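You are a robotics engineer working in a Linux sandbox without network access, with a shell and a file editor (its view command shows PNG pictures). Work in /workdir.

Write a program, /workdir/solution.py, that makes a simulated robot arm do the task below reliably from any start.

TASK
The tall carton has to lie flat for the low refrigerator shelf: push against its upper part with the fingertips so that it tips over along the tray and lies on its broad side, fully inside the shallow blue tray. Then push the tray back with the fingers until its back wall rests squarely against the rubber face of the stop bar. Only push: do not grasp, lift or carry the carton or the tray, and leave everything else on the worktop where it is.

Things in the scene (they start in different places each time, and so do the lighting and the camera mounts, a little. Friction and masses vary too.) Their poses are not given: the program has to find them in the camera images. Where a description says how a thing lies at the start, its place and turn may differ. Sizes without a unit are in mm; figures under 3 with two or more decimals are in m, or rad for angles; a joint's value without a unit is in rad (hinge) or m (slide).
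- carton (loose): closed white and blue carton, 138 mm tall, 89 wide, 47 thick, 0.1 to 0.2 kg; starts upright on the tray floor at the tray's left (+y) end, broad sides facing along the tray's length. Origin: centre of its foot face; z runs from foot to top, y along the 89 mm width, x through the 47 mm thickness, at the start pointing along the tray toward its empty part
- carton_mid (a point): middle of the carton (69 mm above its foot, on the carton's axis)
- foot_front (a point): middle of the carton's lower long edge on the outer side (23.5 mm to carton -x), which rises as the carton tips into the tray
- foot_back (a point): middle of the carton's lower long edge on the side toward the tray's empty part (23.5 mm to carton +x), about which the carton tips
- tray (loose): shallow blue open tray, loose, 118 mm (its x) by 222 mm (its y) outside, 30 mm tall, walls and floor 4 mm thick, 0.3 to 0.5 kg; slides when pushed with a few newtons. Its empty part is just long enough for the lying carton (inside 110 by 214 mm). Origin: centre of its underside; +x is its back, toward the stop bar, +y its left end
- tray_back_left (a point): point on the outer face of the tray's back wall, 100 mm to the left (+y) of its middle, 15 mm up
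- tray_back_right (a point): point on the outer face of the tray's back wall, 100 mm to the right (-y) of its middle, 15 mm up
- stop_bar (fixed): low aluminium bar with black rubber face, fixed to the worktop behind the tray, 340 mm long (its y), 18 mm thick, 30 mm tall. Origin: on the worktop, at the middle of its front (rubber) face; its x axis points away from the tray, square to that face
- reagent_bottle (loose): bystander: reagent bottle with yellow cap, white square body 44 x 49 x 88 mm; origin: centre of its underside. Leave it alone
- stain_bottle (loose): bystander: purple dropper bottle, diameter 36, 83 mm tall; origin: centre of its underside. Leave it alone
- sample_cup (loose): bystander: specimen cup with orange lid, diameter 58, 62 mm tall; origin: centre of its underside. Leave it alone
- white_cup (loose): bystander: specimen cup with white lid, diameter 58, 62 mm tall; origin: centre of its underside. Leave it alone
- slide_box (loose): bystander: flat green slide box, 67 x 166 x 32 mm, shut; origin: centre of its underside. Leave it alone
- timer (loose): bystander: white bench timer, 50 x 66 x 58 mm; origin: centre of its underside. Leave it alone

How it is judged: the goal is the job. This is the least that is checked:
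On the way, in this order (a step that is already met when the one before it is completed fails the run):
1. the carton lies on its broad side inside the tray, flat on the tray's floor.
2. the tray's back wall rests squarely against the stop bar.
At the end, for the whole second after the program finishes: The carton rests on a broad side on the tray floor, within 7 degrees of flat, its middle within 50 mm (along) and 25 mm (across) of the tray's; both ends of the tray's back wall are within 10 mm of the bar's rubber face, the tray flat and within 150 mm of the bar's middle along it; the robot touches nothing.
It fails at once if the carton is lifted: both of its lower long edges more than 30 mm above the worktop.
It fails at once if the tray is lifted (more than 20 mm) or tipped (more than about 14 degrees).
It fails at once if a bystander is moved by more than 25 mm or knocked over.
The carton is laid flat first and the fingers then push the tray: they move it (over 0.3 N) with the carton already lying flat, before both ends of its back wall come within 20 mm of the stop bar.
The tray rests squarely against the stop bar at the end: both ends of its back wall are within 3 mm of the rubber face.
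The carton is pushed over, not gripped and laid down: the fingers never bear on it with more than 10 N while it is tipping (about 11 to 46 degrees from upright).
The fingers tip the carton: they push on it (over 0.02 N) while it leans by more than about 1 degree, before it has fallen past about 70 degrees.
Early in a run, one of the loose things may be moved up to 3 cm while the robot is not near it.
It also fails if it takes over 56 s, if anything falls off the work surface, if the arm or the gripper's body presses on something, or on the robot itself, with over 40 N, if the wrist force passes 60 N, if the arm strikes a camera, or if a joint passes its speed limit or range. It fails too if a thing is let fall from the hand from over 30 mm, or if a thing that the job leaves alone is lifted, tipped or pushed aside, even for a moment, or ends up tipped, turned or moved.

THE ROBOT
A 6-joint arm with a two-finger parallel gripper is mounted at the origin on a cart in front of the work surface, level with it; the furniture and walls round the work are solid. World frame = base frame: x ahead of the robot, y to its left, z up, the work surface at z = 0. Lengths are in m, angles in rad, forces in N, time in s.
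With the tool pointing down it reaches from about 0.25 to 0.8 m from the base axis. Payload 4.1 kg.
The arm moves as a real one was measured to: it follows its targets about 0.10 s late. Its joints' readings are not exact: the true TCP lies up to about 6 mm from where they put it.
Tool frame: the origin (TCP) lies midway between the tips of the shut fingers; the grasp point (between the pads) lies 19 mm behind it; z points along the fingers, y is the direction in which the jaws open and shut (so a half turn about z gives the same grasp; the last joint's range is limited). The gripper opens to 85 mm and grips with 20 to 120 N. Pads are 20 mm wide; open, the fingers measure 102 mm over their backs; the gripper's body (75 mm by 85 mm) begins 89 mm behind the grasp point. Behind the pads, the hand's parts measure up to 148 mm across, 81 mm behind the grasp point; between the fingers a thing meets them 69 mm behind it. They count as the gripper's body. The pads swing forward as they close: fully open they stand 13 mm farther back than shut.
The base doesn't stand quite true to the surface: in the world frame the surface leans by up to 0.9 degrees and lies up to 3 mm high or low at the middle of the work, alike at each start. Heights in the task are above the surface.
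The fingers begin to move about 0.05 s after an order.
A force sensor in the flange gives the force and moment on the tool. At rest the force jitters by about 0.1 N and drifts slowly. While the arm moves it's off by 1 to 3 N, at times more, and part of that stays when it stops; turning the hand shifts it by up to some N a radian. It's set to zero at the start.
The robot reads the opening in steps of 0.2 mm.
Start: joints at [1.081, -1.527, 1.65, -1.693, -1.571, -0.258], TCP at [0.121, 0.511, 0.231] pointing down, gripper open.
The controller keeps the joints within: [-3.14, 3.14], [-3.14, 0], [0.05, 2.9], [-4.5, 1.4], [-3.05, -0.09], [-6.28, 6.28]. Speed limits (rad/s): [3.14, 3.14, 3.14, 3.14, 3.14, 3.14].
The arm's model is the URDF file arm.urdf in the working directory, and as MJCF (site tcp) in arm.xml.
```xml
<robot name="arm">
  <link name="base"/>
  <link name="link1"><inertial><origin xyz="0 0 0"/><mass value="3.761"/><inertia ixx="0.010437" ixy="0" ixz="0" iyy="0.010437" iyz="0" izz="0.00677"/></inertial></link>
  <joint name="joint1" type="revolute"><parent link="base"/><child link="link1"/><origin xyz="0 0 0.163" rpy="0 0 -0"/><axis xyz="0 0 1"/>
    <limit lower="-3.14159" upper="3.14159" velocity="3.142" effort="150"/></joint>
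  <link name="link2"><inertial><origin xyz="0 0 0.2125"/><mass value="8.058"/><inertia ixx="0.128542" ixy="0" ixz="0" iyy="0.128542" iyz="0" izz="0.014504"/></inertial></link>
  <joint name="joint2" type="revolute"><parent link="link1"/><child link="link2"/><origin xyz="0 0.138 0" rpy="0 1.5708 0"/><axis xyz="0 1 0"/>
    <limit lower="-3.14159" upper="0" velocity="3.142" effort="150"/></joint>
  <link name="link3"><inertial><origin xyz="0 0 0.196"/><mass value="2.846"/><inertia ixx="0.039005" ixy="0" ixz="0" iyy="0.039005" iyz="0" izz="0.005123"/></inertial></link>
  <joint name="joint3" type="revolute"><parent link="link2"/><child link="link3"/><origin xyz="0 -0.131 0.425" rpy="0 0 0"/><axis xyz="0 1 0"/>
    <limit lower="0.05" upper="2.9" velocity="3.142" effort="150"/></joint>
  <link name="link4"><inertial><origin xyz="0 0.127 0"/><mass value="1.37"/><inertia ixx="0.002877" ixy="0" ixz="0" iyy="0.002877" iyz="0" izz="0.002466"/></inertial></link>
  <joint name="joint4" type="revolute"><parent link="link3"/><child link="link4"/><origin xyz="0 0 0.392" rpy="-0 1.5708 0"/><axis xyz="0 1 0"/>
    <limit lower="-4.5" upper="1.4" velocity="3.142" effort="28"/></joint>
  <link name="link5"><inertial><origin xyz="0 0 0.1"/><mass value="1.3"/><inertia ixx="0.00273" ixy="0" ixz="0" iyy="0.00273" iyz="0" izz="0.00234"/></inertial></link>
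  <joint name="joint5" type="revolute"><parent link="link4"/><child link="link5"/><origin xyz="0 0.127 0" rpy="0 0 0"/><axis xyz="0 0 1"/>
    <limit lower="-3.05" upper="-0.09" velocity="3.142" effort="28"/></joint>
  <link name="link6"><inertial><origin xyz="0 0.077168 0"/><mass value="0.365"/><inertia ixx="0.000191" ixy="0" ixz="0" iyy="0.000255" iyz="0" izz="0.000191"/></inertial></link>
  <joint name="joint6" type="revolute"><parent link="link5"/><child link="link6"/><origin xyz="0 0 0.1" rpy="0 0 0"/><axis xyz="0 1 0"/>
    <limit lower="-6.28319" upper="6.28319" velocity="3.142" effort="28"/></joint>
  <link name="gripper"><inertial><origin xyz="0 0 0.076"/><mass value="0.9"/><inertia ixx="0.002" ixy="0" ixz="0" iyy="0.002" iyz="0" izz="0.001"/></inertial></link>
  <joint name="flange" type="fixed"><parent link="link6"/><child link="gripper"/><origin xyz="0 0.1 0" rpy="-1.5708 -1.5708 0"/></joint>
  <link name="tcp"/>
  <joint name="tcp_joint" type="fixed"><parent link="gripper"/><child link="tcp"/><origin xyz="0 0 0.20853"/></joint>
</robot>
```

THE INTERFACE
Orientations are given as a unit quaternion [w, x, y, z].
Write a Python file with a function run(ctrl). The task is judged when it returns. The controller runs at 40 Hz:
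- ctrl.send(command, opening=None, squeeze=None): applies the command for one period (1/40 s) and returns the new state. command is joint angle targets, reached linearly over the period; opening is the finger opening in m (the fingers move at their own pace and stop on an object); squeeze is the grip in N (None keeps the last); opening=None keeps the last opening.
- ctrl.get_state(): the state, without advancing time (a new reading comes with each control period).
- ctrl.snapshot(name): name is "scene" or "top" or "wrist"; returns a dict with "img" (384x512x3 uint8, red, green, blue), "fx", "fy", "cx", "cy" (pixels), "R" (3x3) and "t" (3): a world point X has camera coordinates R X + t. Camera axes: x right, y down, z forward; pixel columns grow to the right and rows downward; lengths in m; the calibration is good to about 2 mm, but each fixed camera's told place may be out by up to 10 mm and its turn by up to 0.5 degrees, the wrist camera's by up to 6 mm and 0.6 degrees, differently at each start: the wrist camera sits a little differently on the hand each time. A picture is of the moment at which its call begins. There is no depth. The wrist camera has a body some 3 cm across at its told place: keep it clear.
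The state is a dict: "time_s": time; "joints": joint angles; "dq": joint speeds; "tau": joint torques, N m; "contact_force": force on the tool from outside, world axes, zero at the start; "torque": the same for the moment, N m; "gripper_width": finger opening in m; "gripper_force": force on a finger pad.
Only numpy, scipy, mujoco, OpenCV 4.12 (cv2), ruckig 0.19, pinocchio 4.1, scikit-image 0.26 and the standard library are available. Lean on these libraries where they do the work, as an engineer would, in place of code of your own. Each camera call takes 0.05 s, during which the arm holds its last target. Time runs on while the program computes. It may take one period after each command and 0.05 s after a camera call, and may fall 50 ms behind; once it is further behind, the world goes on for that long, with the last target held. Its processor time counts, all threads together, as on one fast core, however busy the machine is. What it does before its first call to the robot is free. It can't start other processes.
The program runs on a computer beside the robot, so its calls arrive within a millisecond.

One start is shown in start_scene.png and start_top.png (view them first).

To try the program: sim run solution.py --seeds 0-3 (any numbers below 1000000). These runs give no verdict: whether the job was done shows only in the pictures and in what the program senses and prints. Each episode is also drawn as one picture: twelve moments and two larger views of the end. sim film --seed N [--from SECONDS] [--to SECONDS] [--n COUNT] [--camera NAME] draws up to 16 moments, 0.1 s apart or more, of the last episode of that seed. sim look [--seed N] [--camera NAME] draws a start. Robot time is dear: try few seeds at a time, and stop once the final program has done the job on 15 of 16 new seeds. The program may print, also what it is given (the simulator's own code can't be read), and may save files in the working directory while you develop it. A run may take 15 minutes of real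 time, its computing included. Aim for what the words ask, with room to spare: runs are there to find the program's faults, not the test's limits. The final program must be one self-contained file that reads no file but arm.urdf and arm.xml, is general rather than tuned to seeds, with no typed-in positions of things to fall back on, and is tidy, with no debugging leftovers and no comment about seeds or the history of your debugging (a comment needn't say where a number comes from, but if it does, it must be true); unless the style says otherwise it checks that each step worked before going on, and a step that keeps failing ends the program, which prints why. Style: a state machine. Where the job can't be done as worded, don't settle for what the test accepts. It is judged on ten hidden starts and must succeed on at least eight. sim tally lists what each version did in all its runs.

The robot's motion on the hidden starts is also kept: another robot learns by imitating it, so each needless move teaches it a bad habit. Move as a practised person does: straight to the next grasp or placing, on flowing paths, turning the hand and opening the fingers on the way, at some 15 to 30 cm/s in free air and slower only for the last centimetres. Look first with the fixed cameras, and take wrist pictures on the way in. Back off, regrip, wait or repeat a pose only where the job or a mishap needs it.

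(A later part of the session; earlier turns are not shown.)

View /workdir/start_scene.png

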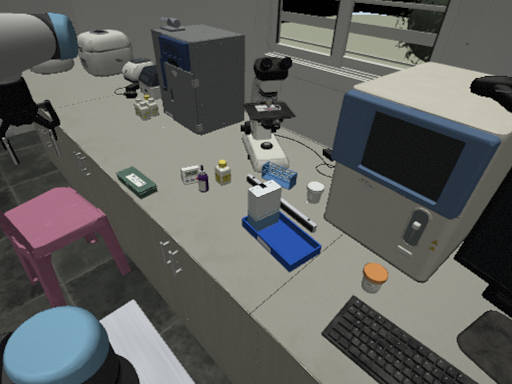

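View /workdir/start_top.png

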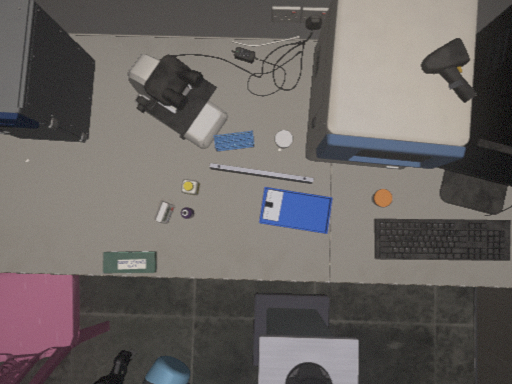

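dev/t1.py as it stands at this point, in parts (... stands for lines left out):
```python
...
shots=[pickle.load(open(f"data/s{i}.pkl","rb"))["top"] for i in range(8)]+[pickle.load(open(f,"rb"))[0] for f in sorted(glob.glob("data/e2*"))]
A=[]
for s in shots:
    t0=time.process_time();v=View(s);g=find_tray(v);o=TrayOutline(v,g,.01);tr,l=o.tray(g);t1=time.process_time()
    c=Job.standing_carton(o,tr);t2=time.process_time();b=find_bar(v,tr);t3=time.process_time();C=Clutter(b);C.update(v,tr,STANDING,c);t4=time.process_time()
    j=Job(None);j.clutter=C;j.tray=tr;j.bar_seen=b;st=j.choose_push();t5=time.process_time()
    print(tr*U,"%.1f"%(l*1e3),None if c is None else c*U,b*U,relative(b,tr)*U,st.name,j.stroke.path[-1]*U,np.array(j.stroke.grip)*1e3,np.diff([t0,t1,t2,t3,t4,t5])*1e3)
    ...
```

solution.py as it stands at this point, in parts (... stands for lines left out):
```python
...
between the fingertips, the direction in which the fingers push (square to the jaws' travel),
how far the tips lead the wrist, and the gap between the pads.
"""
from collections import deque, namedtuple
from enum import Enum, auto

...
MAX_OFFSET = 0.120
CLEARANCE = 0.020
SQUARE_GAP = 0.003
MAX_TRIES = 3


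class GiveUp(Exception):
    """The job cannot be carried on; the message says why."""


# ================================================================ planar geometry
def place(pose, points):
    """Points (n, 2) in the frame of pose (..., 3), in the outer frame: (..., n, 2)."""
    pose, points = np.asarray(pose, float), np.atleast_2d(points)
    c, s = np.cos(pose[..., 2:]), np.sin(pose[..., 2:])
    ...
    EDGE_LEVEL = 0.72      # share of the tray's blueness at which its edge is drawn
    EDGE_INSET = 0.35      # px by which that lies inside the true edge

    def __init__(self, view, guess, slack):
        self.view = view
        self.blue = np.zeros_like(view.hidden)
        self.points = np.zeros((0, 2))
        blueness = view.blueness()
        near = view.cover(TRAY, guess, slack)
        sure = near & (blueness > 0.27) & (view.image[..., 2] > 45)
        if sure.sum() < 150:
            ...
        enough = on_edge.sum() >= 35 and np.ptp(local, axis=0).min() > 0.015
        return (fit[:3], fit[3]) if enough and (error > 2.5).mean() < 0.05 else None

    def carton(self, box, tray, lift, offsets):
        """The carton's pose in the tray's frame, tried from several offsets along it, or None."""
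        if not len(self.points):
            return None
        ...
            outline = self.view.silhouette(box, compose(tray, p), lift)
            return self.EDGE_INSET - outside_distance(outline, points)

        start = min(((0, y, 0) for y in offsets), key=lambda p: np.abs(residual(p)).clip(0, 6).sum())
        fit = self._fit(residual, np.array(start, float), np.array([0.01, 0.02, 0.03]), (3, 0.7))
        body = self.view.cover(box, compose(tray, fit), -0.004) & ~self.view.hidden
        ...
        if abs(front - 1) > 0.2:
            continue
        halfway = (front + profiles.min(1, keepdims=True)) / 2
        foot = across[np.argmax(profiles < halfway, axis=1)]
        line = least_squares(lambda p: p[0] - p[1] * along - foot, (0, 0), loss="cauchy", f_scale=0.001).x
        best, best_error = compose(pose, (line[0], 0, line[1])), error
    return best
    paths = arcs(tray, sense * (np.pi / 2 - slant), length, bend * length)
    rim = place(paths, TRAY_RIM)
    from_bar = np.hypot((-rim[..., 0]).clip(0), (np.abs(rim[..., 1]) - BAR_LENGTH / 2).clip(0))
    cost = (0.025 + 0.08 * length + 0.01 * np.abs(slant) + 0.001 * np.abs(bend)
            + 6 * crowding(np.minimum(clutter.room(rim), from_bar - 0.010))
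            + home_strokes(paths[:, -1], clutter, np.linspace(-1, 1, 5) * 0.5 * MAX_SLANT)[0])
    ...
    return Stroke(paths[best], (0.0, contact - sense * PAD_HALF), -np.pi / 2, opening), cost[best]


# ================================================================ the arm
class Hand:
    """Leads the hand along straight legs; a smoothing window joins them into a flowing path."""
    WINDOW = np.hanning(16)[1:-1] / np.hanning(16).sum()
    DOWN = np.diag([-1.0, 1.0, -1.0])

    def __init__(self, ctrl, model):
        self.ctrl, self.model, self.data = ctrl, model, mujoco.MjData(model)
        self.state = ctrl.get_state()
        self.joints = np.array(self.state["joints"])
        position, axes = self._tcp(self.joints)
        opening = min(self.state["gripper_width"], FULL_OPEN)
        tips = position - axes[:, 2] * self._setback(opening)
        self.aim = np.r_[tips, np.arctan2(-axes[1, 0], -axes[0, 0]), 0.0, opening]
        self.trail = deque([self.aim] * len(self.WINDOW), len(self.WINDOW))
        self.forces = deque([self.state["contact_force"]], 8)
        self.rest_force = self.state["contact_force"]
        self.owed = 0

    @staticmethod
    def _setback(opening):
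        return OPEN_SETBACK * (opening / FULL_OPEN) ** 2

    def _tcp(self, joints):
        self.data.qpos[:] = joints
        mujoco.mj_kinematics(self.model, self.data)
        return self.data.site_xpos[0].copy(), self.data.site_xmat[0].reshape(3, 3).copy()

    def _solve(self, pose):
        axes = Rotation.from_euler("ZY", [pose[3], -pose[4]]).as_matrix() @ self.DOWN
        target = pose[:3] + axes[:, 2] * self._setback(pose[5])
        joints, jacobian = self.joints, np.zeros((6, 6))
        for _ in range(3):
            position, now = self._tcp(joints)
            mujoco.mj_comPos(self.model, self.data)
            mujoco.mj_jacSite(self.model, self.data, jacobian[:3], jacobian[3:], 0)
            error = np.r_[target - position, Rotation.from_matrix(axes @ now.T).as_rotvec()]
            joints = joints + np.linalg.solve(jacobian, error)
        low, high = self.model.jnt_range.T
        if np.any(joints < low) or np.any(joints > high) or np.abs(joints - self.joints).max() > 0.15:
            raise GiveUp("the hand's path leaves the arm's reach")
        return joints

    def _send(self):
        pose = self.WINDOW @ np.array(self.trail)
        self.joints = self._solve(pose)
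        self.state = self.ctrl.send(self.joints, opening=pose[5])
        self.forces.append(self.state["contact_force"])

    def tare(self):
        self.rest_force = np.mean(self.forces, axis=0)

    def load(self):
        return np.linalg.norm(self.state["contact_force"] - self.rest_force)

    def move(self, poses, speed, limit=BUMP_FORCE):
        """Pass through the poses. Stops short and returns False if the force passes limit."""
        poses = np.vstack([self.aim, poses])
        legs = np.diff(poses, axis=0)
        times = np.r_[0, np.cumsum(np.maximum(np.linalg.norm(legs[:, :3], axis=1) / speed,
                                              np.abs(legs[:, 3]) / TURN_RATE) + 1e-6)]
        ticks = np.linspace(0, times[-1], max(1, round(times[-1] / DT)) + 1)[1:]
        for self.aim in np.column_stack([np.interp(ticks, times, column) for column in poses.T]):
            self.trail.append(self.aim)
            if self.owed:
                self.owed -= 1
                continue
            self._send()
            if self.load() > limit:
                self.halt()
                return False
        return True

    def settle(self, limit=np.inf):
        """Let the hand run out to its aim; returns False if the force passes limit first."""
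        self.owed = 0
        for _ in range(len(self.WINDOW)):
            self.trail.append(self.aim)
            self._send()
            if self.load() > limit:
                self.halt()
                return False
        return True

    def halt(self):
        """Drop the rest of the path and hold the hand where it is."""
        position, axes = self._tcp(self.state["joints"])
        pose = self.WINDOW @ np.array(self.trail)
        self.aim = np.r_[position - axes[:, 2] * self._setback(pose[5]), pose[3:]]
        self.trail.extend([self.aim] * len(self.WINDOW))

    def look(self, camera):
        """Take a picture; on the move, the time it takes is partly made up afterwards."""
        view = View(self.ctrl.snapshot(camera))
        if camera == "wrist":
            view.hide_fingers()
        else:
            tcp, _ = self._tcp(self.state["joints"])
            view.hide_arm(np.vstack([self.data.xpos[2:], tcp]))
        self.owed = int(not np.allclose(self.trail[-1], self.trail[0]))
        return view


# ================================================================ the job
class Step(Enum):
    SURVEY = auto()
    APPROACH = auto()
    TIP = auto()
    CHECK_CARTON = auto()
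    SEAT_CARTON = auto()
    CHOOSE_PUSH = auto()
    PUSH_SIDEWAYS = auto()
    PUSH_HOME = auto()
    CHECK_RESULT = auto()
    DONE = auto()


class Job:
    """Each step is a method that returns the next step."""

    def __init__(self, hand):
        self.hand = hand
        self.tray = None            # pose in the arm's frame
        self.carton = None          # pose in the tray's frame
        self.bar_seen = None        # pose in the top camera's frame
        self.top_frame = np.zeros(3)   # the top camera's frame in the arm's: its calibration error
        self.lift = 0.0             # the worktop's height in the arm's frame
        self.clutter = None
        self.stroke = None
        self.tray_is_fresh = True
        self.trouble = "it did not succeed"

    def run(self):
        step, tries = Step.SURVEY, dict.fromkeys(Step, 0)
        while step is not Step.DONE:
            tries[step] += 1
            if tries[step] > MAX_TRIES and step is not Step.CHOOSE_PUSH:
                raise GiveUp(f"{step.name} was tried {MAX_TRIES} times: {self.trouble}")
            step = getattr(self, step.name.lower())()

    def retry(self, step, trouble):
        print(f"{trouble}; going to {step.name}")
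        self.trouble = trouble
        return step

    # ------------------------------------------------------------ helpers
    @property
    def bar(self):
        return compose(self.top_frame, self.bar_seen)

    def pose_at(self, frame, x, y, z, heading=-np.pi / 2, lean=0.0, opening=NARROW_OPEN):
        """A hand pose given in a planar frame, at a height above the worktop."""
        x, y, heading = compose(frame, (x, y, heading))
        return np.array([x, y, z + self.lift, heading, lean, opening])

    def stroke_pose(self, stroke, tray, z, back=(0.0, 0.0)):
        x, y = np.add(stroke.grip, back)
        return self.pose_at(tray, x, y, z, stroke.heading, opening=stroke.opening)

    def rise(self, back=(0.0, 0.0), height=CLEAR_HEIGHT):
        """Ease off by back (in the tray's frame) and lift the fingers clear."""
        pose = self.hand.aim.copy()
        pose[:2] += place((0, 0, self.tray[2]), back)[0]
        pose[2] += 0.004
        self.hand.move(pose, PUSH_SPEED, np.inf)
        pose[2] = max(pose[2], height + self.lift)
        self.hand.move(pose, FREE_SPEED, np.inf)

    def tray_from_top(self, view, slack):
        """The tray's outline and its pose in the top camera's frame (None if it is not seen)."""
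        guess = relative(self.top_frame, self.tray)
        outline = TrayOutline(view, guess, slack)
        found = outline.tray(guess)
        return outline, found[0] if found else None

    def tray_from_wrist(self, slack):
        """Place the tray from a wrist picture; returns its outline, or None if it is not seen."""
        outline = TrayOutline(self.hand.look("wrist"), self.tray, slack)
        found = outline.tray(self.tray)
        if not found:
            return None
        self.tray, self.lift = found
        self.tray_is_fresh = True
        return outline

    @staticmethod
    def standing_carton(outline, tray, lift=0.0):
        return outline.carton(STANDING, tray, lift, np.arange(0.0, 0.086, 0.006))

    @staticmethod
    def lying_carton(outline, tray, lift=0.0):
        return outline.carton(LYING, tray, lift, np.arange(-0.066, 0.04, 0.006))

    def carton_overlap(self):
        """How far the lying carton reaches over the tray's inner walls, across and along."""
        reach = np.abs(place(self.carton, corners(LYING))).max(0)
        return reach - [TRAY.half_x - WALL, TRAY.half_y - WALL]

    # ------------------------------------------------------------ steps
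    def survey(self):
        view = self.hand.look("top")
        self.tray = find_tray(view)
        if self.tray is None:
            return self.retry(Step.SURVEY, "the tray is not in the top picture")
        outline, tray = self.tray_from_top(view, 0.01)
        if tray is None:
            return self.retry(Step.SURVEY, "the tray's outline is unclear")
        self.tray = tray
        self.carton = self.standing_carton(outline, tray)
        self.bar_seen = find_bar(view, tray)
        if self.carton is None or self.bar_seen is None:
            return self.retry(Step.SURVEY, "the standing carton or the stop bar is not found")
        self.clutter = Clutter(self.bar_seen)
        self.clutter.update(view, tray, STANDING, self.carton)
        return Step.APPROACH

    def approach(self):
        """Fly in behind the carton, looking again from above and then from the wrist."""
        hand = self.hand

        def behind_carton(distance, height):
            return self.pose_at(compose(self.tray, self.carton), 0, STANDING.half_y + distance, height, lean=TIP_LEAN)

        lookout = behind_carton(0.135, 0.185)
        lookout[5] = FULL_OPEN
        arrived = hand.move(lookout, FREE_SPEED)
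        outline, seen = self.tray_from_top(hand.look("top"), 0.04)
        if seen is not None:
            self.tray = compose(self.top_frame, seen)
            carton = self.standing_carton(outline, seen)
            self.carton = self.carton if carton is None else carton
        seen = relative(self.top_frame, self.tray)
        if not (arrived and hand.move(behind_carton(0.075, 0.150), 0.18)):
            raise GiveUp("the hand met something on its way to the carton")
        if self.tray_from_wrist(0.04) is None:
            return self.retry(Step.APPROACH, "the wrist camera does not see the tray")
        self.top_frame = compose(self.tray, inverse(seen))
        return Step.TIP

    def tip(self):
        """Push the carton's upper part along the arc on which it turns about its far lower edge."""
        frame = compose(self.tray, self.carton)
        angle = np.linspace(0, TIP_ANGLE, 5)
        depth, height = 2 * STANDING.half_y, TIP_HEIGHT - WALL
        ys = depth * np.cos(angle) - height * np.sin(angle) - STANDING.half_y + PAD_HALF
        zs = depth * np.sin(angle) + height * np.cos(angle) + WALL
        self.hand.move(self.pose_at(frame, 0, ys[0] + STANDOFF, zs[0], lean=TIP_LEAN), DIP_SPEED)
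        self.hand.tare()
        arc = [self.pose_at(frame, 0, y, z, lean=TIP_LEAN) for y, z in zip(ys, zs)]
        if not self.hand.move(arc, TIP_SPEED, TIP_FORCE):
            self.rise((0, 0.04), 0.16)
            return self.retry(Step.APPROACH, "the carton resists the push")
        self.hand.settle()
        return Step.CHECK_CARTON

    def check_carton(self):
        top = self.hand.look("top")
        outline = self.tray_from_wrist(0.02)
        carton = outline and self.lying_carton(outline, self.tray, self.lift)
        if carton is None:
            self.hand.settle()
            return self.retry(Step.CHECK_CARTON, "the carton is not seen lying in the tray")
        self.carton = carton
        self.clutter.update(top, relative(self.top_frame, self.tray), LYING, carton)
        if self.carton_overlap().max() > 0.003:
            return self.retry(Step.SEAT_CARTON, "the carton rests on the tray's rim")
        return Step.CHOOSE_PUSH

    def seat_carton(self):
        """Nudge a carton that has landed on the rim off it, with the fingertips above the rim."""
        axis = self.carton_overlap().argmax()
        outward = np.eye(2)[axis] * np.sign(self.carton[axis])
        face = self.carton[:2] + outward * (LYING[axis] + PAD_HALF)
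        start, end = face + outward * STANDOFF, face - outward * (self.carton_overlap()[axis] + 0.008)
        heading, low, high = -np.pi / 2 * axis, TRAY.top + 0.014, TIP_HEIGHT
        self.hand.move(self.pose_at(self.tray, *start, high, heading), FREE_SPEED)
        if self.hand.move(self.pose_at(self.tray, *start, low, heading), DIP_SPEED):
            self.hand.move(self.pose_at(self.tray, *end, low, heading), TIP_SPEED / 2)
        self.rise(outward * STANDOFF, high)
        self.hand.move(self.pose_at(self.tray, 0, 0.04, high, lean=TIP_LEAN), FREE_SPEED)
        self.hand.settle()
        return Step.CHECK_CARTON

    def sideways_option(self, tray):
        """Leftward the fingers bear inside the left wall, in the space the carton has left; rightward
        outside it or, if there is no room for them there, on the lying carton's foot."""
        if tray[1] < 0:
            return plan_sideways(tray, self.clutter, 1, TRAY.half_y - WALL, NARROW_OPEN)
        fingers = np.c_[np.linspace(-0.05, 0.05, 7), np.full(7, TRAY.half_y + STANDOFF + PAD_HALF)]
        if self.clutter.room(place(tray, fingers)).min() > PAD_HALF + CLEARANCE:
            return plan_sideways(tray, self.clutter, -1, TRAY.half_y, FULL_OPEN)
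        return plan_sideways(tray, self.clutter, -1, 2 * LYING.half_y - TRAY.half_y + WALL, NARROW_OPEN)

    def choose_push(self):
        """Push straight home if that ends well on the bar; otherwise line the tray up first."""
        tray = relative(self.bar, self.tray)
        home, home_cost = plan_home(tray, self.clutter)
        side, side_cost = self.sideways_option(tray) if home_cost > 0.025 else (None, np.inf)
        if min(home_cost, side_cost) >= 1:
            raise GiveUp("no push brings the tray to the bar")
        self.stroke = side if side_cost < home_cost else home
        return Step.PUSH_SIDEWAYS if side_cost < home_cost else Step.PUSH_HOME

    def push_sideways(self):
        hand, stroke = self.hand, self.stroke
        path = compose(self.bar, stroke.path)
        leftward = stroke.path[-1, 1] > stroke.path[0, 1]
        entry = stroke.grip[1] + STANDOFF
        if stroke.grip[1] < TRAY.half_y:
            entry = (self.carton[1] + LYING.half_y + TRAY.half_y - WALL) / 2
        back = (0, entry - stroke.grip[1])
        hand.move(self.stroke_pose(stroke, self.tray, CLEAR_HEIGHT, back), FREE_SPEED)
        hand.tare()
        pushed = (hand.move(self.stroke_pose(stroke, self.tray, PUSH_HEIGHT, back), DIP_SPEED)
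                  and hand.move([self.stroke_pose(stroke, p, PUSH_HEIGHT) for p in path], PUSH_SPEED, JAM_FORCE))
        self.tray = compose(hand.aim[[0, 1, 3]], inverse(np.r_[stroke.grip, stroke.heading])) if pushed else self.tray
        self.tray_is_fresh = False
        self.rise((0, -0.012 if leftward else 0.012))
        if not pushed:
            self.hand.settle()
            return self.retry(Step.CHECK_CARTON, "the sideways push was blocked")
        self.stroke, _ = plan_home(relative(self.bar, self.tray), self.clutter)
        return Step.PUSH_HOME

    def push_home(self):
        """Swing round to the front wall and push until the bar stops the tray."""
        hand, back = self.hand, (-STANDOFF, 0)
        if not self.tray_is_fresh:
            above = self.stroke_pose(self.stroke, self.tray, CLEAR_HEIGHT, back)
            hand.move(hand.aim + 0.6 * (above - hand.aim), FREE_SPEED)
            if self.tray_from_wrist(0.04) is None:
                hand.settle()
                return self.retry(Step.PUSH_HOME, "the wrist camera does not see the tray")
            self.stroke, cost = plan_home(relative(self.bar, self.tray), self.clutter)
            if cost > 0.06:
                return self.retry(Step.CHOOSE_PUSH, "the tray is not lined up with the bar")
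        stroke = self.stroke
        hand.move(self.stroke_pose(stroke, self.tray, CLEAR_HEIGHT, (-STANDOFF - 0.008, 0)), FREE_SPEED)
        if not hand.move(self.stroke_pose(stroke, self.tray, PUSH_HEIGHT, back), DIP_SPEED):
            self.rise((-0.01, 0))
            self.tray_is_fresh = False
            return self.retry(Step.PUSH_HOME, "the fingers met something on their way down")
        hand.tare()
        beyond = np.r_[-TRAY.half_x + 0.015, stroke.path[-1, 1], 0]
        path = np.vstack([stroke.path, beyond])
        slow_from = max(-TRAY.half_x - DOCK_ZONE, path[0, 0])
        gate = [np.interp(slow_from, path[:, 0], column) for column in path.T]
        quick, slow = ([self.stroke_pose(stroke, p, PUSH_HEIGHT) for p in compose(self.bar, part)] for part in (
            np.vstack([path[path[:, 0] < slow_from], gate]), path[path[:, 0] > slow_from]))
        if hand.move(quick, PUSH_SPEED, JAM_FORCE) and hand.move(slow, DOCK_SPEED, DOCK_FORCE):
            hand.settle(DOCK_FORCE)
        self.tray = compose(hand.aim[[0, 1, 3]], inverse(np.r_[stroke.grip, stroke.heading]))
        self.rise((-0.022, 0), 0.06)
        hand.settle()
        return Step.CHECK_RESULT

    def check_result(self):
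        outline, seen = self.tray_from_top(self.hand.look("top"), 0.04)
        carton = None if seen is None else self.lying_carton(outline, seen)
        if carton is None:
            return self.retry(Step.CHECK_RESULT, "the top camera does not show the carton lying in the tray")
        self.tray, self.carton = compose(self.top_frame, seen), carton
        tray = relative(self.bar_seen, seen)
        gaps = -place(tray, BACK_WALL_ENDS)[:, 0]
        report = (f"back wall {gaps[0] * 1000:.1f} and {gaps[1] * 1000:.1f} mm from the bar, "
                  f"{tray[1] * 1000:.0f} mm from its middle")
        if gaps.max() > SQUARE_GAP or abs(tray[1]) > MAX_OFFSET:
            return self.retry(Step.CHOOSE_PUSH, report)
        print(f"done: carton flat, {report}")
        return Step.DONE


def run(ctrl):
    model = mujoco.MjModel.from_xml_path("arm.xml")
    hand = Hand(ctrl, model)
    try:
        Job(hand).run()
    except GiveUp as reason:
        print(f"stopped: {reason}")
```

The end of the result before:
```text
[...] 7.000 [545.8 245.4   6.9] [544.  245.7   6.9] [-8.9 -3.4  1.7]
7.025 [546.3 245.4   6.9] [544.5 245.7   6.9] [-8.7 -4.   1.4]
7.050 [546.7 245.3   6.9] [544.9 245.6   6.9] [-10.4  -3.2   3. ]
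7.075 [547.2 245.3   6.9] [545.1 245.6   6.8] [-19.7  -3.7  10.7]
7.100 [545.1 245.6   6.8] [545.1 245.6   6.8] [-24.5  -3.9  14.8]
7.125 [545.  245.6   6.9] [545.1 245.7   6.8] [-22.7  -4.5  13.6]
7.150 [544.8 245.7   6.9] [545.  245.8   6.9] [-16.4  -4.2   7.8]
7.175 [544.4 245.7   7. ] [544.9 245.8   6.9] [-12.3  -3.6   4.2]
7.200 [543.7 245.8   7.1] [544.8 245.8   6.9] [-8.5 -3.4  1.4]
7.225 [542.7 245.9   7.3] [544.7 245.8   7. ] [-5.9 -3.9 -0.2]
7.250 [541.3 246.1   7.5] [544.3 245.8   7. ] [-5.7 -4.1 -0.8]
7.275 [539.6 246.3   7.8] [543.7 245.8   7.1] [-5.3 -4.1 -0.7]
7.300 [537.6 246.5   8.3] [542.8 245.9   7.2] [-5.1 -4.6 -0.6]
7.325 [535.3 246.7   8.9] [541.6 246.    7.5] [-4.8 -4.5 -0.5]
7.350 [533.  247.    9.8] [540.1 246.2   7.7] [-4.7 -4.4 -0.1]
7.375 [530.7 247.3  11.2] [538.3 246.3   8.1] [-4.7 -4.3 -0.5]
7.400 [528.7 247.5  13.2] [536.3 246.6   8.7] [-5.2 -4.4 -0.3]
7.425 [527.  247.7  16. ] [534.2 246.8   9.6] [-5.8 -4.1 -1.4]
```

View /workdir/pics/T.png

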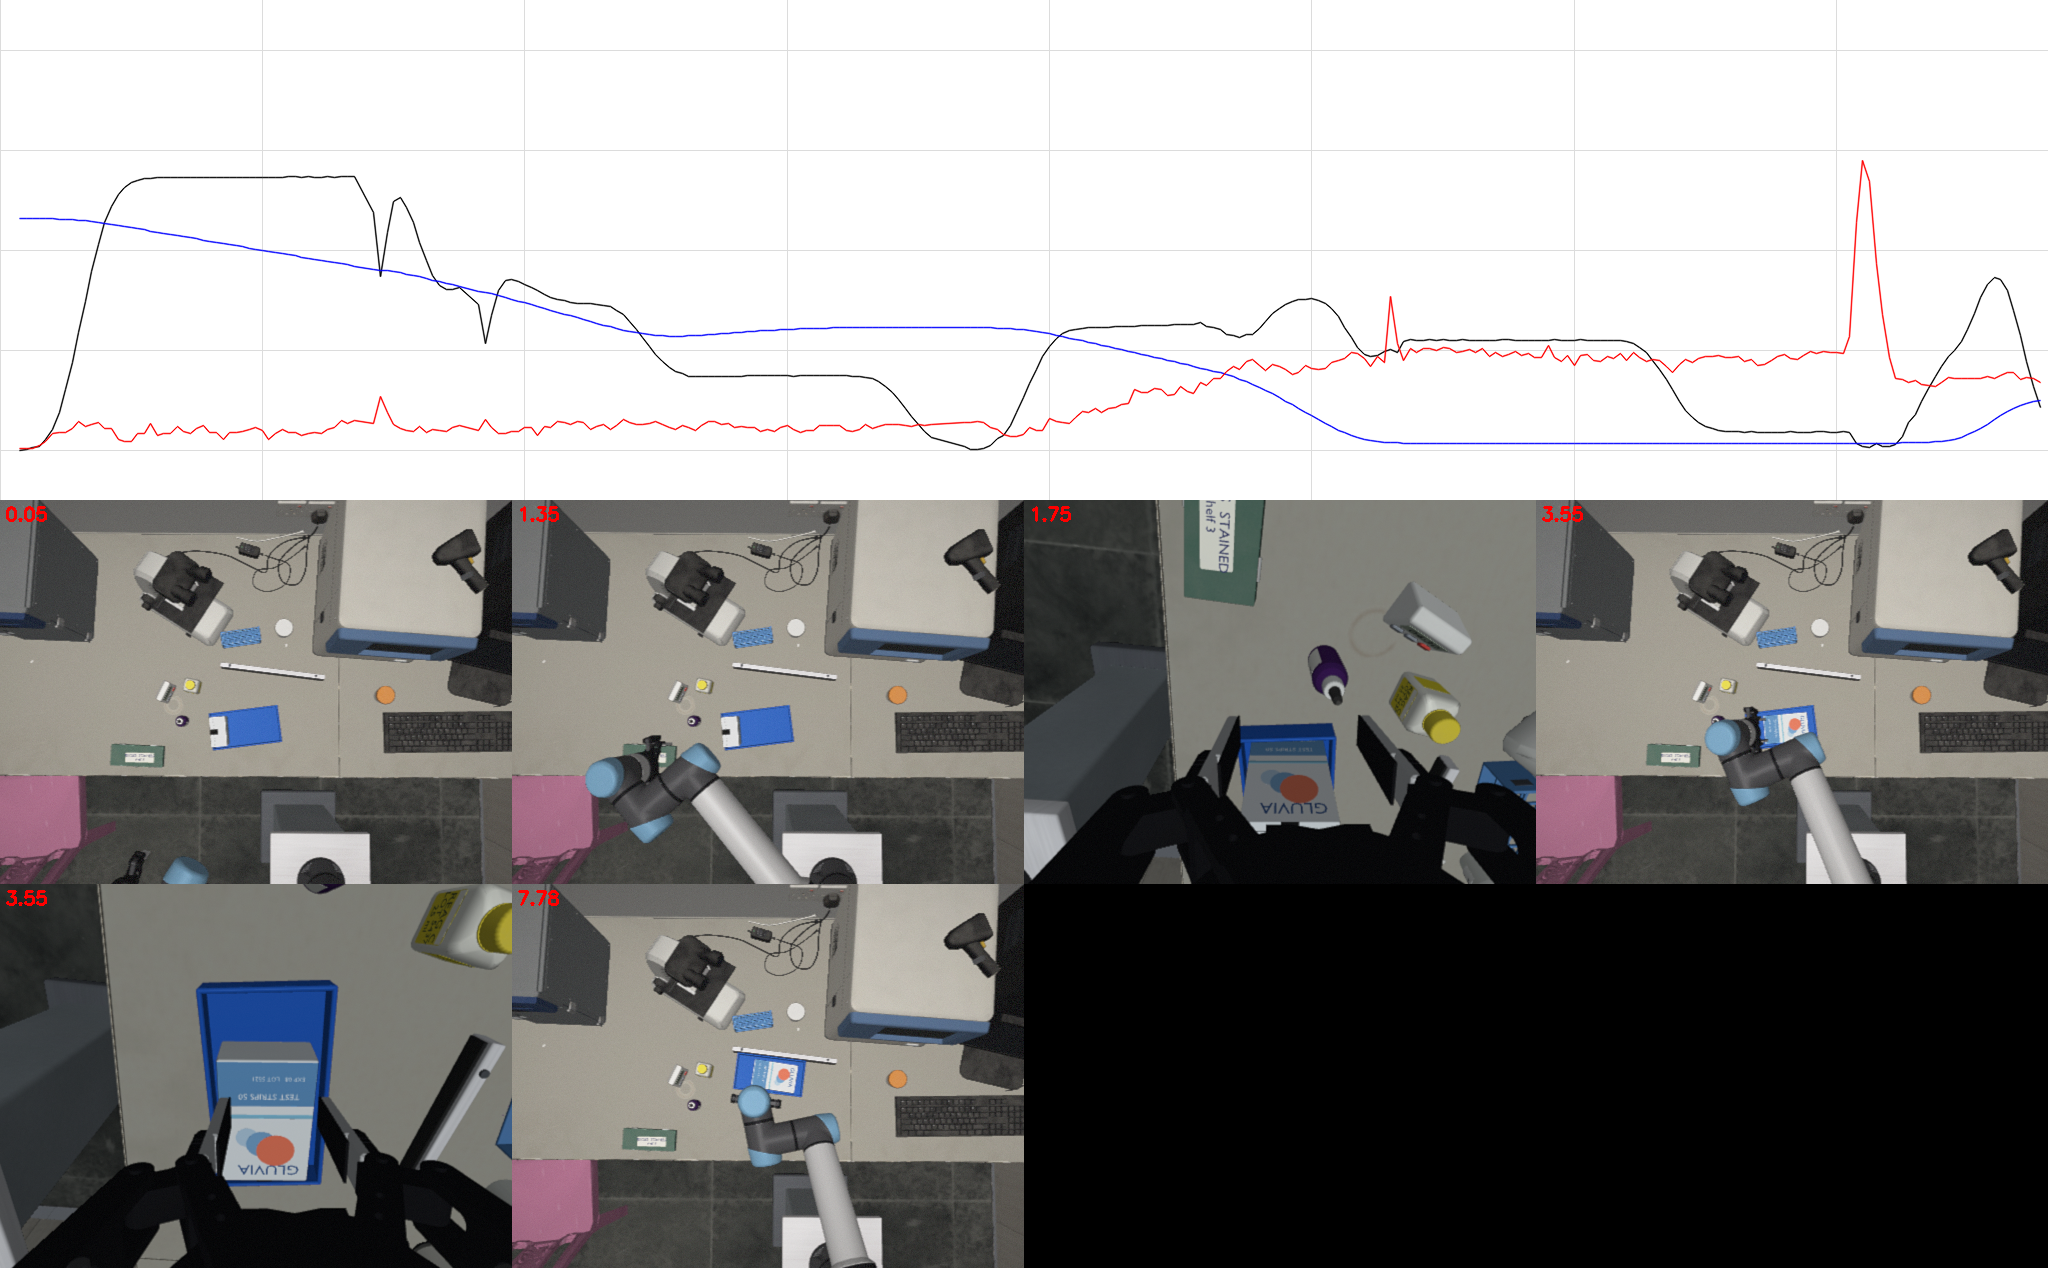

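```bash
cd /workdir; python3 - <<'E'
s=open('solution.py').read()
a=s.index("# ================================================================ the arm")
s=s[:a]+'''# ================================================================ the arm
class Hand:
    """Leads the hand along straight legs; a smoothing window joins them into a flowing path."""
    WINDOW = np.hanning(16)[1:-1] / np.hanning(16).sum()
    DOWN = np.diag([-1.0, 1.0, -1.0])

    def __init__(self, ctrl, model):
        self.ctrl, self.model, self.data = ctrl, model, mujoco.MjData(model)
        self.state = ctrl.get_state()
        self.joints = np.array(self.state["joints"])
        position, axes = self._tcp(self.joints)
        opening = min(self.state["gripper_width"], FULL_OPEN)
        tips = position - axes[:, 2] * self._setback(opening)
        self.aim = np.r_[tips, np.arctan2(-axes[1, 0], -axes[0, 0]), 0.0, opening]
        self.trail = deque([self.aim] * len(self.WINDOW), len(self.WINDOW))
        self.idle_force = np.array(self.state["contact_force"])
        self.behind = False

    @staticmethod
    def _setback(opening):
        return OPEN_SETBACK * (opening / FULL_OPEN) ** 2

    def _tcp(self, joints):
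        self.data.qpos[:] = joints
        mujoco.mj_kinematics(self.model, self.data)
        return self.data.site_xpos[0].copy(), self.data.site_xmat[0].reshape(3, 3).copy()

    def _solve(self, pose):
        axes = Rotation.from_euler("ZY", [pose[3], -pose[4]]).as_matrix() @ self.DOWN
        target = pose[:3] + axes[:, 2] * self._setback(pose[5])
        joints, jacobian = self.joints, np.zeros((6, 6))
        for _ in range(3):
            position, now = self._tcp(joints)
            mujoco.mj_comPos(self.model, self.data)
            mujoco.mj_jacSite(self.model, self.data, jacobian[:3], jacobian[3:], 0)
            error = np.r_[target - position, Rotation.from_matrix(axes @ now.T).as_rotvec()]
            joints = joints + np.linalg.solve(jacobian, error)
        low, high = self.model.jnt_range.T
        if np.any(joints < low) or np.any(joints > high) or np.abs(joints - self.joints).max() > 0.3:
            raise GiveUp("the hand's path leaves the arm's reach")
        return joints

    def _tick(self, aim):
        """One control period toward aim; returns the force beyond the sensor's idle reading."""
        self.aim = aim
        self.trail.append(aim)
        if self.behind:
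            self.behind = False
        else:
            pose = self.WINDOW @ np.array(self.trail)
            self.joints = self._solve(pose)
            self.state = self.ctrl.send(self.joints, opening=pose[5])
        return self.state["contact_force"] - self.idle_force

    def _timed(self, poses, speed):
        """One aim per control period along the legs from the present aim through the poses."""
        poses = np.vstack([self.aim, poses])
        legs = np.diff(poses, axis=0)
        durations = np.maximum(np.linalg.norm(legs[:, :3], axis=1) / speed, np.abs(legs[:, 3]) / TURN_RATE)
        times = np.r_[0, np.cumsum(durations + 1e-6)]
        ticks = np.linspace(0, times[-1], max(1, round(times[-1] / DT)) + 1)[1:]
        return np.column_stack([np.interp(ticks, times, column) for column in poses.T])

    def _halt(self):
        """Drop the rest of the path and hold the hand where it is."""
        position, axes = self._tcp(self.state["joints"])
        pose = self.WINDOW @ np.array(self.trail)
        self.aim = np.r_[position - axes[:, 2] * self._setback(pose[5]), pose[3:]]
        self.trail.extend([self.aim] * len(self.WINDOW))

    def move(self, poses, speed, limit=BUMP_FORCE):
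        """Move through free air. The sensor's idle reading wanders as the hand turns: follow it."""
        for aim in self._timed(poses, speed):
            load = self._tick(aim)
            if np.linalg.norm(load) > limit:
                self._halt()
                raise Blocked("the hand met something on its way")
            self.idle_force += 0.1 * load.clip(-2, 2)

    def push(self, poses, speed, limit):
        """Move in contact. Stops short and returns False if the force passes limit."""
        for aim in self._timed(poses, speed):
            if np.linalg.norm(self._tick(aim)) > limit:
                self._halt()
                return False
        return True

    def settle(self):
        """Let the hand run out to its aim."""
        for _ in self.WINDOW:
            self._tick(self.aim)

    def look(self, camera):
        """Take a picture; on the move, the time it takes is partly made up afterwards."""
        view = View(self.ctrl.snapshot(camera))
        if camera == "wrist":
            view.hide_fingers()
        else:
            tcp, _ = self._tcp(self.state["joints"])
            view.hide_arm(np.vstack([self.data.xpos[2:], tcp]))
        self.behind = not np.allclose(self.trail[-1], self.trail[0])
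        return view


# ================================================================ the job
class Step(Enum):
    SURVEY = auto()
    APPROACH = auto()
    TIP = auto()
    CHECK_CARTON = auto()
    CHOOSE_PUSH = auto()
    PUSH_SIDEWAYS = auto()
    CHECK_LINE_UP = auto()
    PUSH_HOME = auto()
    CHECK_RESULT = auto()
    DONE = auto()
    SEAT_CARTON = auto()   # only after a mishap
    REGROUP = auto()       # only after a mishap


class Job:
    """Each step is a method that returns the next step."""

    def __init__(self, hand):
        self.hand = hand
        self.tray = None               # pose in the arm's frame
        self.carton = None             # pose in the tray's frame
        self.carton_is_down = False
        self.bar_seen = None           # pose in the top camera's frame
        self.top_frame = np.zeros(3)   # the top camera's frame in the arm's: its calibration error
        self.lift = 0.0                # the worktop's height in the arm's frame
        self.clutter = None
        self.stroke = None
        self.mishaps = Counter()

    def run(self):
        step = Step.SURVEY
        while step is not Step.DONE:
            try:
                step = getattr(self, step.name.lower())()
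            except Blocked as trouble:
                step = self.retry(Step.REGROUP, str(trouble))

    def retry(self, step, trouble):
        """Go to step because of trouble, unless that has happened too often."""
        self.mishaps[step] += 1
        if self.mishaps[step] > MAX_RETRIES:
            raise GiveUp(f"{trouble}, after {MAX_RETRIES} tries to put it right")
        print(f"{trouble}; going to {step.name}")
        return step

    # ------------------------------------------------------------ helpers
    @property
    def bar(self):
        return compose(self.top_frame, self.bar_seen)

    def pose_at(self, frame, x, y, z, heading=-np.pi / 2, lean=0.0, opening=NARROW_OPEN):
        """A hand pose given in a planar frame, at a height above the worktop."""
        x, y, heading = compose(frame, (x, y, heading))
        return np.array([x, y, z + self.lift, heading, lean, opening])

    def stroke_pose(self, tray, z, back=(0.0, 0.0)):
        """The hand's pose in the present stroke for a pose of the tray, drawn back by `back`."""
        x, y = np.add(self.stroke.grip, back)
        return self.pose_at(tray, x, y, z, self.stroke.heading, opening=self.stroke.opening)

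    def push_tray(self, path, speed, limit):
        """Lead the tray along a path given in the bar's frame; False if the force passes limit."""
        through = self.hand.push([self.stroke_pose(p, PUSH_HEIGHT) for p in compose(self.bar, path)], speed, limit)
        self.tray = compose(self.hand.aim[[0, 1, 3]], inverse(np.r_[self.stroke.grip, self.stroke.heading]))
        return through

    def rise(self, back, height):
        """Ease off by back (in the tray's frame) and lift the fingers to height."""
        pose = self.hand.aim.copy()
        pose[:2] += place((0, 0, self.tray[2]), back)[0]
        pose[2] += 0.004
        self.hand.move(pose, PUSH_SPEED, np.inf)
        pose[2] = max(pose[2], height + self.lift)
        self.hand.move(pose, FREE_SPEED, np.inf)

    def hover_over_tray(self):
        self.hand.move(self.pose_at(self.tray, 0, 0.04, TIP_HEIGHT + 0.01, lean=TIP_LEAN), FREE_SPEED)
        self.hand.settle()

    def tray_from_top(self, view):
        """The tray's outline and its pose in the top camera's frame (None if it is not seen)."""
        guess = relative(self.top_frame, self.tray)
        outline = TrayOutline(view, guess)
        found = outline.tray(guess)
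        return outline, found[0] if found else None

    def tray_from_wrist(self):
        """Place the tray from a wrist picture; returns its outline, or None if it is not seen."""
        outline = TrayOutline(self.hand.look("wrist"), self.tray)
        found = outline.tray(self.tray)
        if not found:
            return None
        self.tray, self.lift = found
        return outline

    def carton_overlap(self):
        """How far the lying carton reaches over the tray's inner walls, across and along."""
        reach = np.abs(place(self.carton, corners(LYING))).max(0)
        return reach - [TRAY.half_x - WALL, TRAY.half_y - WALL]

    def sideways_option(self, tray):
        """Leftward the fingers bear inside the left wall, in the space the carton has left; rightward
        outside it or, if there is no room for them there, on the lying carton's foot."""
        if tray[1] < 0:
            return plan_sideways(tray, self.clutter, 1, TRAY.half_y - WALL, NARROW_OPEN)
        fingers = np.c_[np.linspace(-0.05, 0.05, 7), np.full(7, TRAY.half_y + STANDOFF + PAD_HALF)]
        if self.clutter.room(place(tray, fingers)).min() > PAD_HALF + CLEARANCE:
            return plan_sideways(tray, self.clutter, -1, TRAY.half_y, FULL_OPEN)
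        return plan_sideways(tray, self.clutter, -1, 2 * LYING.half_y - TRAY.half_y + WALL, NARROW_OPEN)

    # ------------------------------------------------------------ steps
    def survey(self):
        view = self.hand.look("top")
        self.tray = find_tray(view)
        outline, self.tray = (None, None) if self.tray is None else self.tray_from_top(view)
        if self.tray is None:
            return self.retry(Step.SURVEY, "the top camera does not show the tray")
        self.carton = outline.carton(STANDING, self.tray)
        self.bar_seen = find_bar(view, self.tray)
        if self.carton is None or self.bar_seen is None:
            return self.retry(Step.SURVEY, "the top camera does not show the standing carton and the bar")
        self.clutter = Clutter(self.bar_seen)
        self.clutter.update(view, self.tray, STANDING, self.carton)
        return Step.APPROACH

    def approach(self):
        """Fly in behind the carton. Things may have been moved: look again from above on the way."""
        def behind_carton(distance, height, opening):
            return self.pose_at(compose(self.tray, self.carton), 0, STANDING.half_y + distance, height,
                                lean=TIP_LEAN, opening=opening)

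        self.hand.move(behind_carton(0.135, 0.185, FULL_OPEN), FREE_SPEED)
        outline, seen = self.tray_from_top(self.hand.look("top"))
        if seen is not None:
            self.tray = compose(self.top_frame, seen)
            carton = outline.carton(STANDING, seen)
            self.carton = self.carton if carton is None else carton
        seen = relative(self.top_frame, self.tray)
        self.hand.move(behind_carton(0.075, 0.150, NARROW_OPEN), (FREE_SPEED + DIP_SPEED) / 2)
        if self.tray_from_wrist() is None:
            return self.retry(Step.APPROACH, "the wrist camera does not show the tray")
        self.top_frame = compose(self.tray, inverse(seen))
        return Step.TIP

    def tip(self):
        """Push the carton's upper part along the arc on which it turns about its far lower edge."""
        frame = compose(self.tray, self.carton)
        angle = np.linspace(0, TIP_ANGLE, 5)
        depth, height = 2 * STANDING.half_y, TIP_HEIGHT - WALL
        ys = depth * np.cos(angle) - height * np.sin(angle) - STANDING.half_y + PAD_HALF
        zs = depth * np.sin(angle) + height * np.cos(angle) + WALL
        self.hand.move(self.pose_at(frame, 0, ys[0] + STANDOFF, zs[0], lean=TIP_LEAN), DIP_SPEED)
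        arc = [self.pose_at(frame, 0, y, z, lean=TIP_LEAN) for y, z in zip(ys, zs)]
        if not self.hand.push(arc, TIP_SPEED, TIP_FORCE):
            raise Blocked("the carton resists the push")
        self.hand.settle()
        return Step.CHECK_CARTON

    def check_carton(self):
        top = self.hand.look("top")
        outline = self.tray_from_wrist()
        if outline is None:
            return self.retry(Step.REGROUP, "the wrist camera does not show the tray")
        carton = outline.carton(LYING, self.tray, self.lift)
        self.carton_is_down = carton is not None
        if carton is None:
            return self.retry(Step.REGROUP, "the carton is not seen lying in the tray")
        self.carton = carton
        self.clutter.update(top, relative(self.top_frame, self.tray), LYING, carton)
        if self.carton_overlap().max() > RIM_TOLERANCE:
            return self.retry(Step.SEAT_CARTON, "the carton rests on the tray's rim")
        return Step.CHOOSE_PUSH

    def choose_push(self):
        """Push straight home if that ends well on the bar; otherwise line the tray up first."""
        tray = relative(self.bar, self.tray)
        home, home_cost = plan_home(tray, self.clutter)
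        side, side_cost = self.sideways_option(tray) if home_cost > STROKE_COST else (None, np.inf)
        if min(home_cost, side_cost) >= 1:
            raise GiveUp("no push brings the tray to the bar")
        self.stroke = side if side_cost < home_cost else home
        return Step.PUSH_SIDEWAYS if side_cost < home_cost else Step.PUSH_HOME

    def push_sideways(self):
        path, (_, contact) = self.stroke.path, self.stroke.grip
        in_tray = contact < TRAY.half_y
        gap_middle = (self.carton[1] + LYING.half_y + TRAY.half_y - WALL) / 2
        back = (0, gap_middle - contact if in_tray else STANDOFF)
        self.hand.move(self.stroke_pose(self.tray, CLEAR_HEIGHT, back), FREE_SPEED)
        self.hand.move(self.stroke_pose(self.tray, PUSH_HEIGHT, back), DIP_SPEED)
        if not self.push_tray(path, PUSH_SPEED, JAM_FORCE):
            raise Blocked("the sideways push is blocked")
        self.rise((0, np.copysign(0.012, back[1])), CLEAR_HEIGHT)
        return Step.CHECK_LINE_UP

    def check_line_up(self):
        """On the way round to the front wall, see where the sideways push has left the tray."""
        self.stroke, _ = plan_home(relative(self.bar, self.tray), self.clutter)
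        above = self.stroke_pose(self.tray, CLEAR_HEIGHT, (-STANDOFF, 0))
        self.hand.move(self.hand.aim + 0.6 * (above - self.hand.aim), FREE_SPEED)
        if self.tray_from_wrist() is None:
            return self.retry(Step.REGROUP, "the wrist camera does not show the tray")
        self.stroke, cost = plan_home(relative(self.bar, self.tray), self.clutter)
        if cost > 3 * STROKE_COST:
            return self.retry(Step.CHOOSE_PUSH, "the tray is not lined up with the bar")
        return Step.PUSH_HOME

    def push_home(self):
        """Dip in front of the tray and push until the bar stops it."""
        self.hand.move(self.stroke_pose(self.tray, CLEAR_HEIGHT, (-STANDOFF - 0.008, 0)), FREE_SPEED)
        self.hand.move(self.stroke_pose(self.tray, PUSH_HEIGHT, (-STANDOFF, 0)), DIP_SPEED)
        path = np.vstack([self.stroke.path, (0.020 - TRAY.half_x, self.stroke.path[-1, 1], 0)])
        slow_from = max(-TRAY.half_x - DOCK_ZONE, path[0, 0])
        gate = [np.interp(slow_from, path[:, 0], column) for column in path.T]
        if self.push_tray(np.vstack([path[path[:, 0] < slow_from], gate]), PUSH_SPEED, JAM_FORCE):
            self.push_tray(path[path[:, 0] > slow_from], DOCK_SPEED, DOCK_FORCE)
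        self.rise((-0.022, 0), 0.06)
        self.hand.settle()
        return Step.CHECK_RESULT

    def check_result(self):
        outline, seen = self.tray_from_top(self.hand.look("top"))
        carton = None if seen is None else outline.carton(LYING, seen)
        if carton is None:
            return self.retry(Step.CHECK_RESULT, "the top camera does not show the carton lying in the tray")
        self.tray, self.carton = compose(self.top_frame, seen), carton
        tray = relative(self.bar_seen, seen)
        gaps = -place(tray, BACK_WALL_ENDS)[:, 0]
        report = (f"the back wall is {gaps[0] * 1000:.1f} and {gaps[1] * 1000:.1f} mm from the bar, "
                  f"{abs(tray[1]) * 1000:.0f} mm off its middle")
        if gaps.max() > SQUARE_GAP or abs(tray[1]) > MAX_OFFSET:
            return self.retry(Step.CHOOSE_PUSH, report)
        print(f"done: the carton lies in the tray; {report}")
        return Step.DONE

    def seat_carton(self):
        """Nudge a carton that has landed on the rim off it, with the fingertips above the rim."""
        axis = self.carton_overlap().argmax()
        outward = np.eye(2)[axis] * np.sign(self.carton[axis])
        face = self.carton[:2] + outward * (LYING[axis] + PAD_HALF)
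        start = face + outward * (STANDOFF + 0.008)
        end = face - outward * (self.carton_overlap()[axis] + 0.008)
        heading, low, high = -np.pi / 2 * axis, TRAY.top + 0.014, TIP_HEIGHT
        self.hand.move(self.pose_at(self.tray, *start, high, heading), FREE_SPEED)
        self.hand.move(self.pose_at(self.tray, *start, low, heading), DIP_SPEED)
        self.hand.push(self.pose_at(self.tray, *end, low, heading), TIP_SPEED / 2, TIP_FORCE)
        self.rise(outward * STANDOFF, high)
        self.hover_over_tray()
        return Step.CHECK_CARTON

    def regroup(self):
        """Lift clear of everything and take up the job from the carton's present state."""
        if self.carton_is_down:
            self.rise((0, 0), TIP_HEIGHT)
            self.hover_over_tray()
            return Step.CHECK_CARTON
        self.rise((0, 0.02), STANDING.top + 0.04)
        self.hand.move(self.pose_at(self.tray, 0, 0.24, STANDING.top + 0.04, lean=TIP_LEAN), FREE_SPEED)
        self.hand.settle()
        outline, seen = self.tray_from_top(self.hand.look("top"))
        if seen is not None and outline.carton(STANDING, seen) is not None:
            return Step.APPROACH
        self.hover_over_tray()
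        return Step.CHECK_CARTON


def run(ctrl):
    model = mujoco.MjModel.from_xml_path("arm.xml")
    try:
        Job(Hand(ctrl, model)).run()
    except GiveUp as reason:
        print(f"stopped: {reason}")
'''
s=s.replace("from collections import deque","from collections import Counter, deque")
s=s.replace('''MAX_TRIES = 3
''','''RIM_TOLERANCE = 0.003
STROKE_COST = 0.025                  # an extra stroke is worth this much overhang at the bar
MAX_RETRIES = 2
''')
s=s.replace("cost = (0.025 + 0.08","cost = (STROKE_COST + 0.08")
s=s.replace('''    """The job cannot be carried on; the message says why."""
''','''    """The job cannot be carried on; the message says why."""


class Blocked(Exception):
    """The hand met an unexpected force and has stopped."""
''')
s=s.replace("def __init__(self, view, guess, slack):","def __init__(self, view, guess):").replace("view.cover(TRAY, guess, slack)","view.cover(TRAY, guess, 0.03)")
s=s.replace('''def carton(self, box, tray, lift, offsets):
        """The carton's pose in the tray's frame, tried from several offsets along it, or None."""''','''def carton(self, box, tray, lift=0.0):
        """The pose in the tray's frame of the carton, STANDING or LYING; None if it is not so."""''')
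s=s.replace('''        start = min(((0, y, 0) for y in offsets)''','''        offsets = np.arange(0.0, 0.086, 0.006) if box is STANDING else np.arange(-0.072, 0.04, 0.006)
        start = min(((0, y, 0) for y in offsets)''')
s=s.replace('''        foot = across[np.argmax(profiles < halfway, axis=1)]
''','''        foot = across[np.argmax(profiles < halfway, axis=1)] + 0.001   # blur widens the thin strip
''')
open('solution.py','w').write(s)
E
sed -i 's/TrayOutline(v,g,.01)/TrayOutline(v,g)/; s/Job.standing_carton(o,tr)/o.carton(STANDING,tr)/' dev/t1.py
rm dev/TOUCH; for s in 15 20 9 16; do sim run dev/h.py --seeds $s; done
```

```text
seed 15: ran (12.57 s, 0.05 s of it while the program computed)
  peaks (forces smoothed over 0.04 s; joint_speed as a share of its limit): {'wrist_N': 17.78, 'joint_speed': 0.66}
  printed:
     0.00 survey F0 rel [-153.3 -309.5   -2.1] carton [ 0.3 78.5  1.2]
     2.33 approach F5 off [-4.4 -6.7 -0.5] lift 1.5 carton [-2.1 79.7  0.2]
     4.15 tip F4 
     4.15 check_carton F0 rel [-151.6 -304.4   -2.2] lift 7.8 carton [  2.5 -14.1   1.1] ov [ -6.6 -23.1]
     4.15 choose_push F0 PUSH_SIDEWAYS to [-113.1  -77.6   -2.2] grip [ 0. 97.]
     7.45 push_sideways F4 rel [-113.1  -77.6   -2.2]
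     7.95 check_line_up F3 
    11.22 push_home F25 plan [-113.3  -88.2   -0.5]->[-64.  -86.8   0. ] grip -4 stop [-53.9 -86.8  -0. ]
    done: the carton lies in the tray; the back wall is -1.0 and -1.3 mm from the bar, 87 mm off its middle
    11.22 check_result F0 carton [ -2.8 -17.    1.6]
    tag 214977
seed 15 drawn, picture: /workdir/pics/film_23_15.png
1 run
seed 20: ran (11.95 s, 0.07 s of it while the program computed)
  peaks (forces smoothed over 0.04 s; joint_speed as a share of its limit): {'wrist_N': 19.63, 'joint_speed': 0.71}
  printed:
     0.00 survey F0 rel [ -81.9 -246.4   19.5] carton [ 1.4 75.7  0.2]
     2.33 approach F5 off [ 7.1 11.1 -0.4] lift 1.1 carton [ 1.3 75.8  0.1]
     4.05 tip F4 
     4.05 check_carton F0 rel [ -81.5 -244.5   20.1] lift 5.7 carton [  0.8 -17.9  -0.8] ov [ -8.7 -19.5]
     4.05 choose_push F0 PUSH_SIDEWAYS to [-129.6  -61.     9.3] grip [ 0. 97.]
     7.03 push_sideways F4 rel [-129.6  -61.     9.3]
     7.53 check_line_up F3 
    10.60 push_home F27 plan [-128.3  -68.6    9.7]->[-64.  -44.1   0. ] grip 9 stop [-62.4 -44.2   0. ]
    done: the carton lies in the tray; the back wall is -1.0 and -0.1 mm from the bar, 47 mm off its middle
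    10.60 check_result F0 carton [ -1.6 -21.1   0.7]
    tag 186846
seed 20 drawn, picture: /workdir/pics/film_24_20.png
1 run
seed 9: ran (10.68 s, 0.06 s of it while the program computed)
  peaks (forces smoothed over 0.04 s; joint_speed as a share of its limit): {'wrist_N': 16.35, 'joint_speed': 0.62}
  printed:
     0.00 survey F0 rel [-176.   176.4   16.5] carton [-7.5 77.3 -1. ]
     1.46 approach F4 off [-2.7  0.5  0.6] lift 0.8 carton [-7.6 77.6 -1. ]
     3.23 tip F3 
     3.23 check_carton F0 rel [-176.   176.3   16.5] lift 3.2 carton [ -9.2 -18.7  -1.6] ov [  0.6 -18.1]
     3.23 choose_push F0 PUSH_SIDEWAYS to [-107.5   43.     7.9] grip [ 0. 41.]
     6.03 push_sideways F4 rel [-107.5   43.     7.9]
     6.53 check_line_up F3 
     9.33 push_home F21 plan [-112.7   51.5    8.8]->[-64.  45.   0.] grip 35 stop [-63.8  45.2   0. ]
    done: the carton lies in the tray; the back wall is -1.6 and -1.0 mm from the bar, 46 mm off its middle
     9.33 check_result F0 carton [ -9.9 -39.9   0.9]
    tag 215034
seed 9 drawn, picture: /workdir/pics/film_25_9.png
1 run
seed 16: ran (9.12 s, 0.05 s of it while the program computed)
  peaks (forces smoothed over 0.04 s; joint_speed as a share of its limit): {'wrist_N': 15.56, 'joint_speed': 0.71}
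  printed:
     0.00 survey F0 rel [-156.6  -58.9   29.3] carton [-5.7 78.2  0.8]
     1.73 approach F3 off [14.2  4.9  0.1] lift 1.3 carton [-5.7 78.2  0.7]
     3.52 tip F3 
     3.52 check_carton F0 rel [-157.1  -56.8   29.6] lift 6.2 carton [ -5.7 -15.7   0.4] ov [ -4.3 -22. ]
     3.52 choose_push F0 PUSH_HOME to [-64.    3.3   0. ] grip [-69.   30.6]
     7.78 push_home F18 plan [-157.1  -56.8   29.6]->[-64.    3.3   0. ] grip 31 stop [-63.5   3.    0. ]
    done: the carton lies in the tray; the back wall is -0.8 and -0.9 mm from the bar, 1 mm off its middle
     7.78 check_result F0 carton [ -8.  -16.6   1.6]
    tag 202583
seed 16 drawn, picture: /workdir/pics/film_26_16.png
1 run
```

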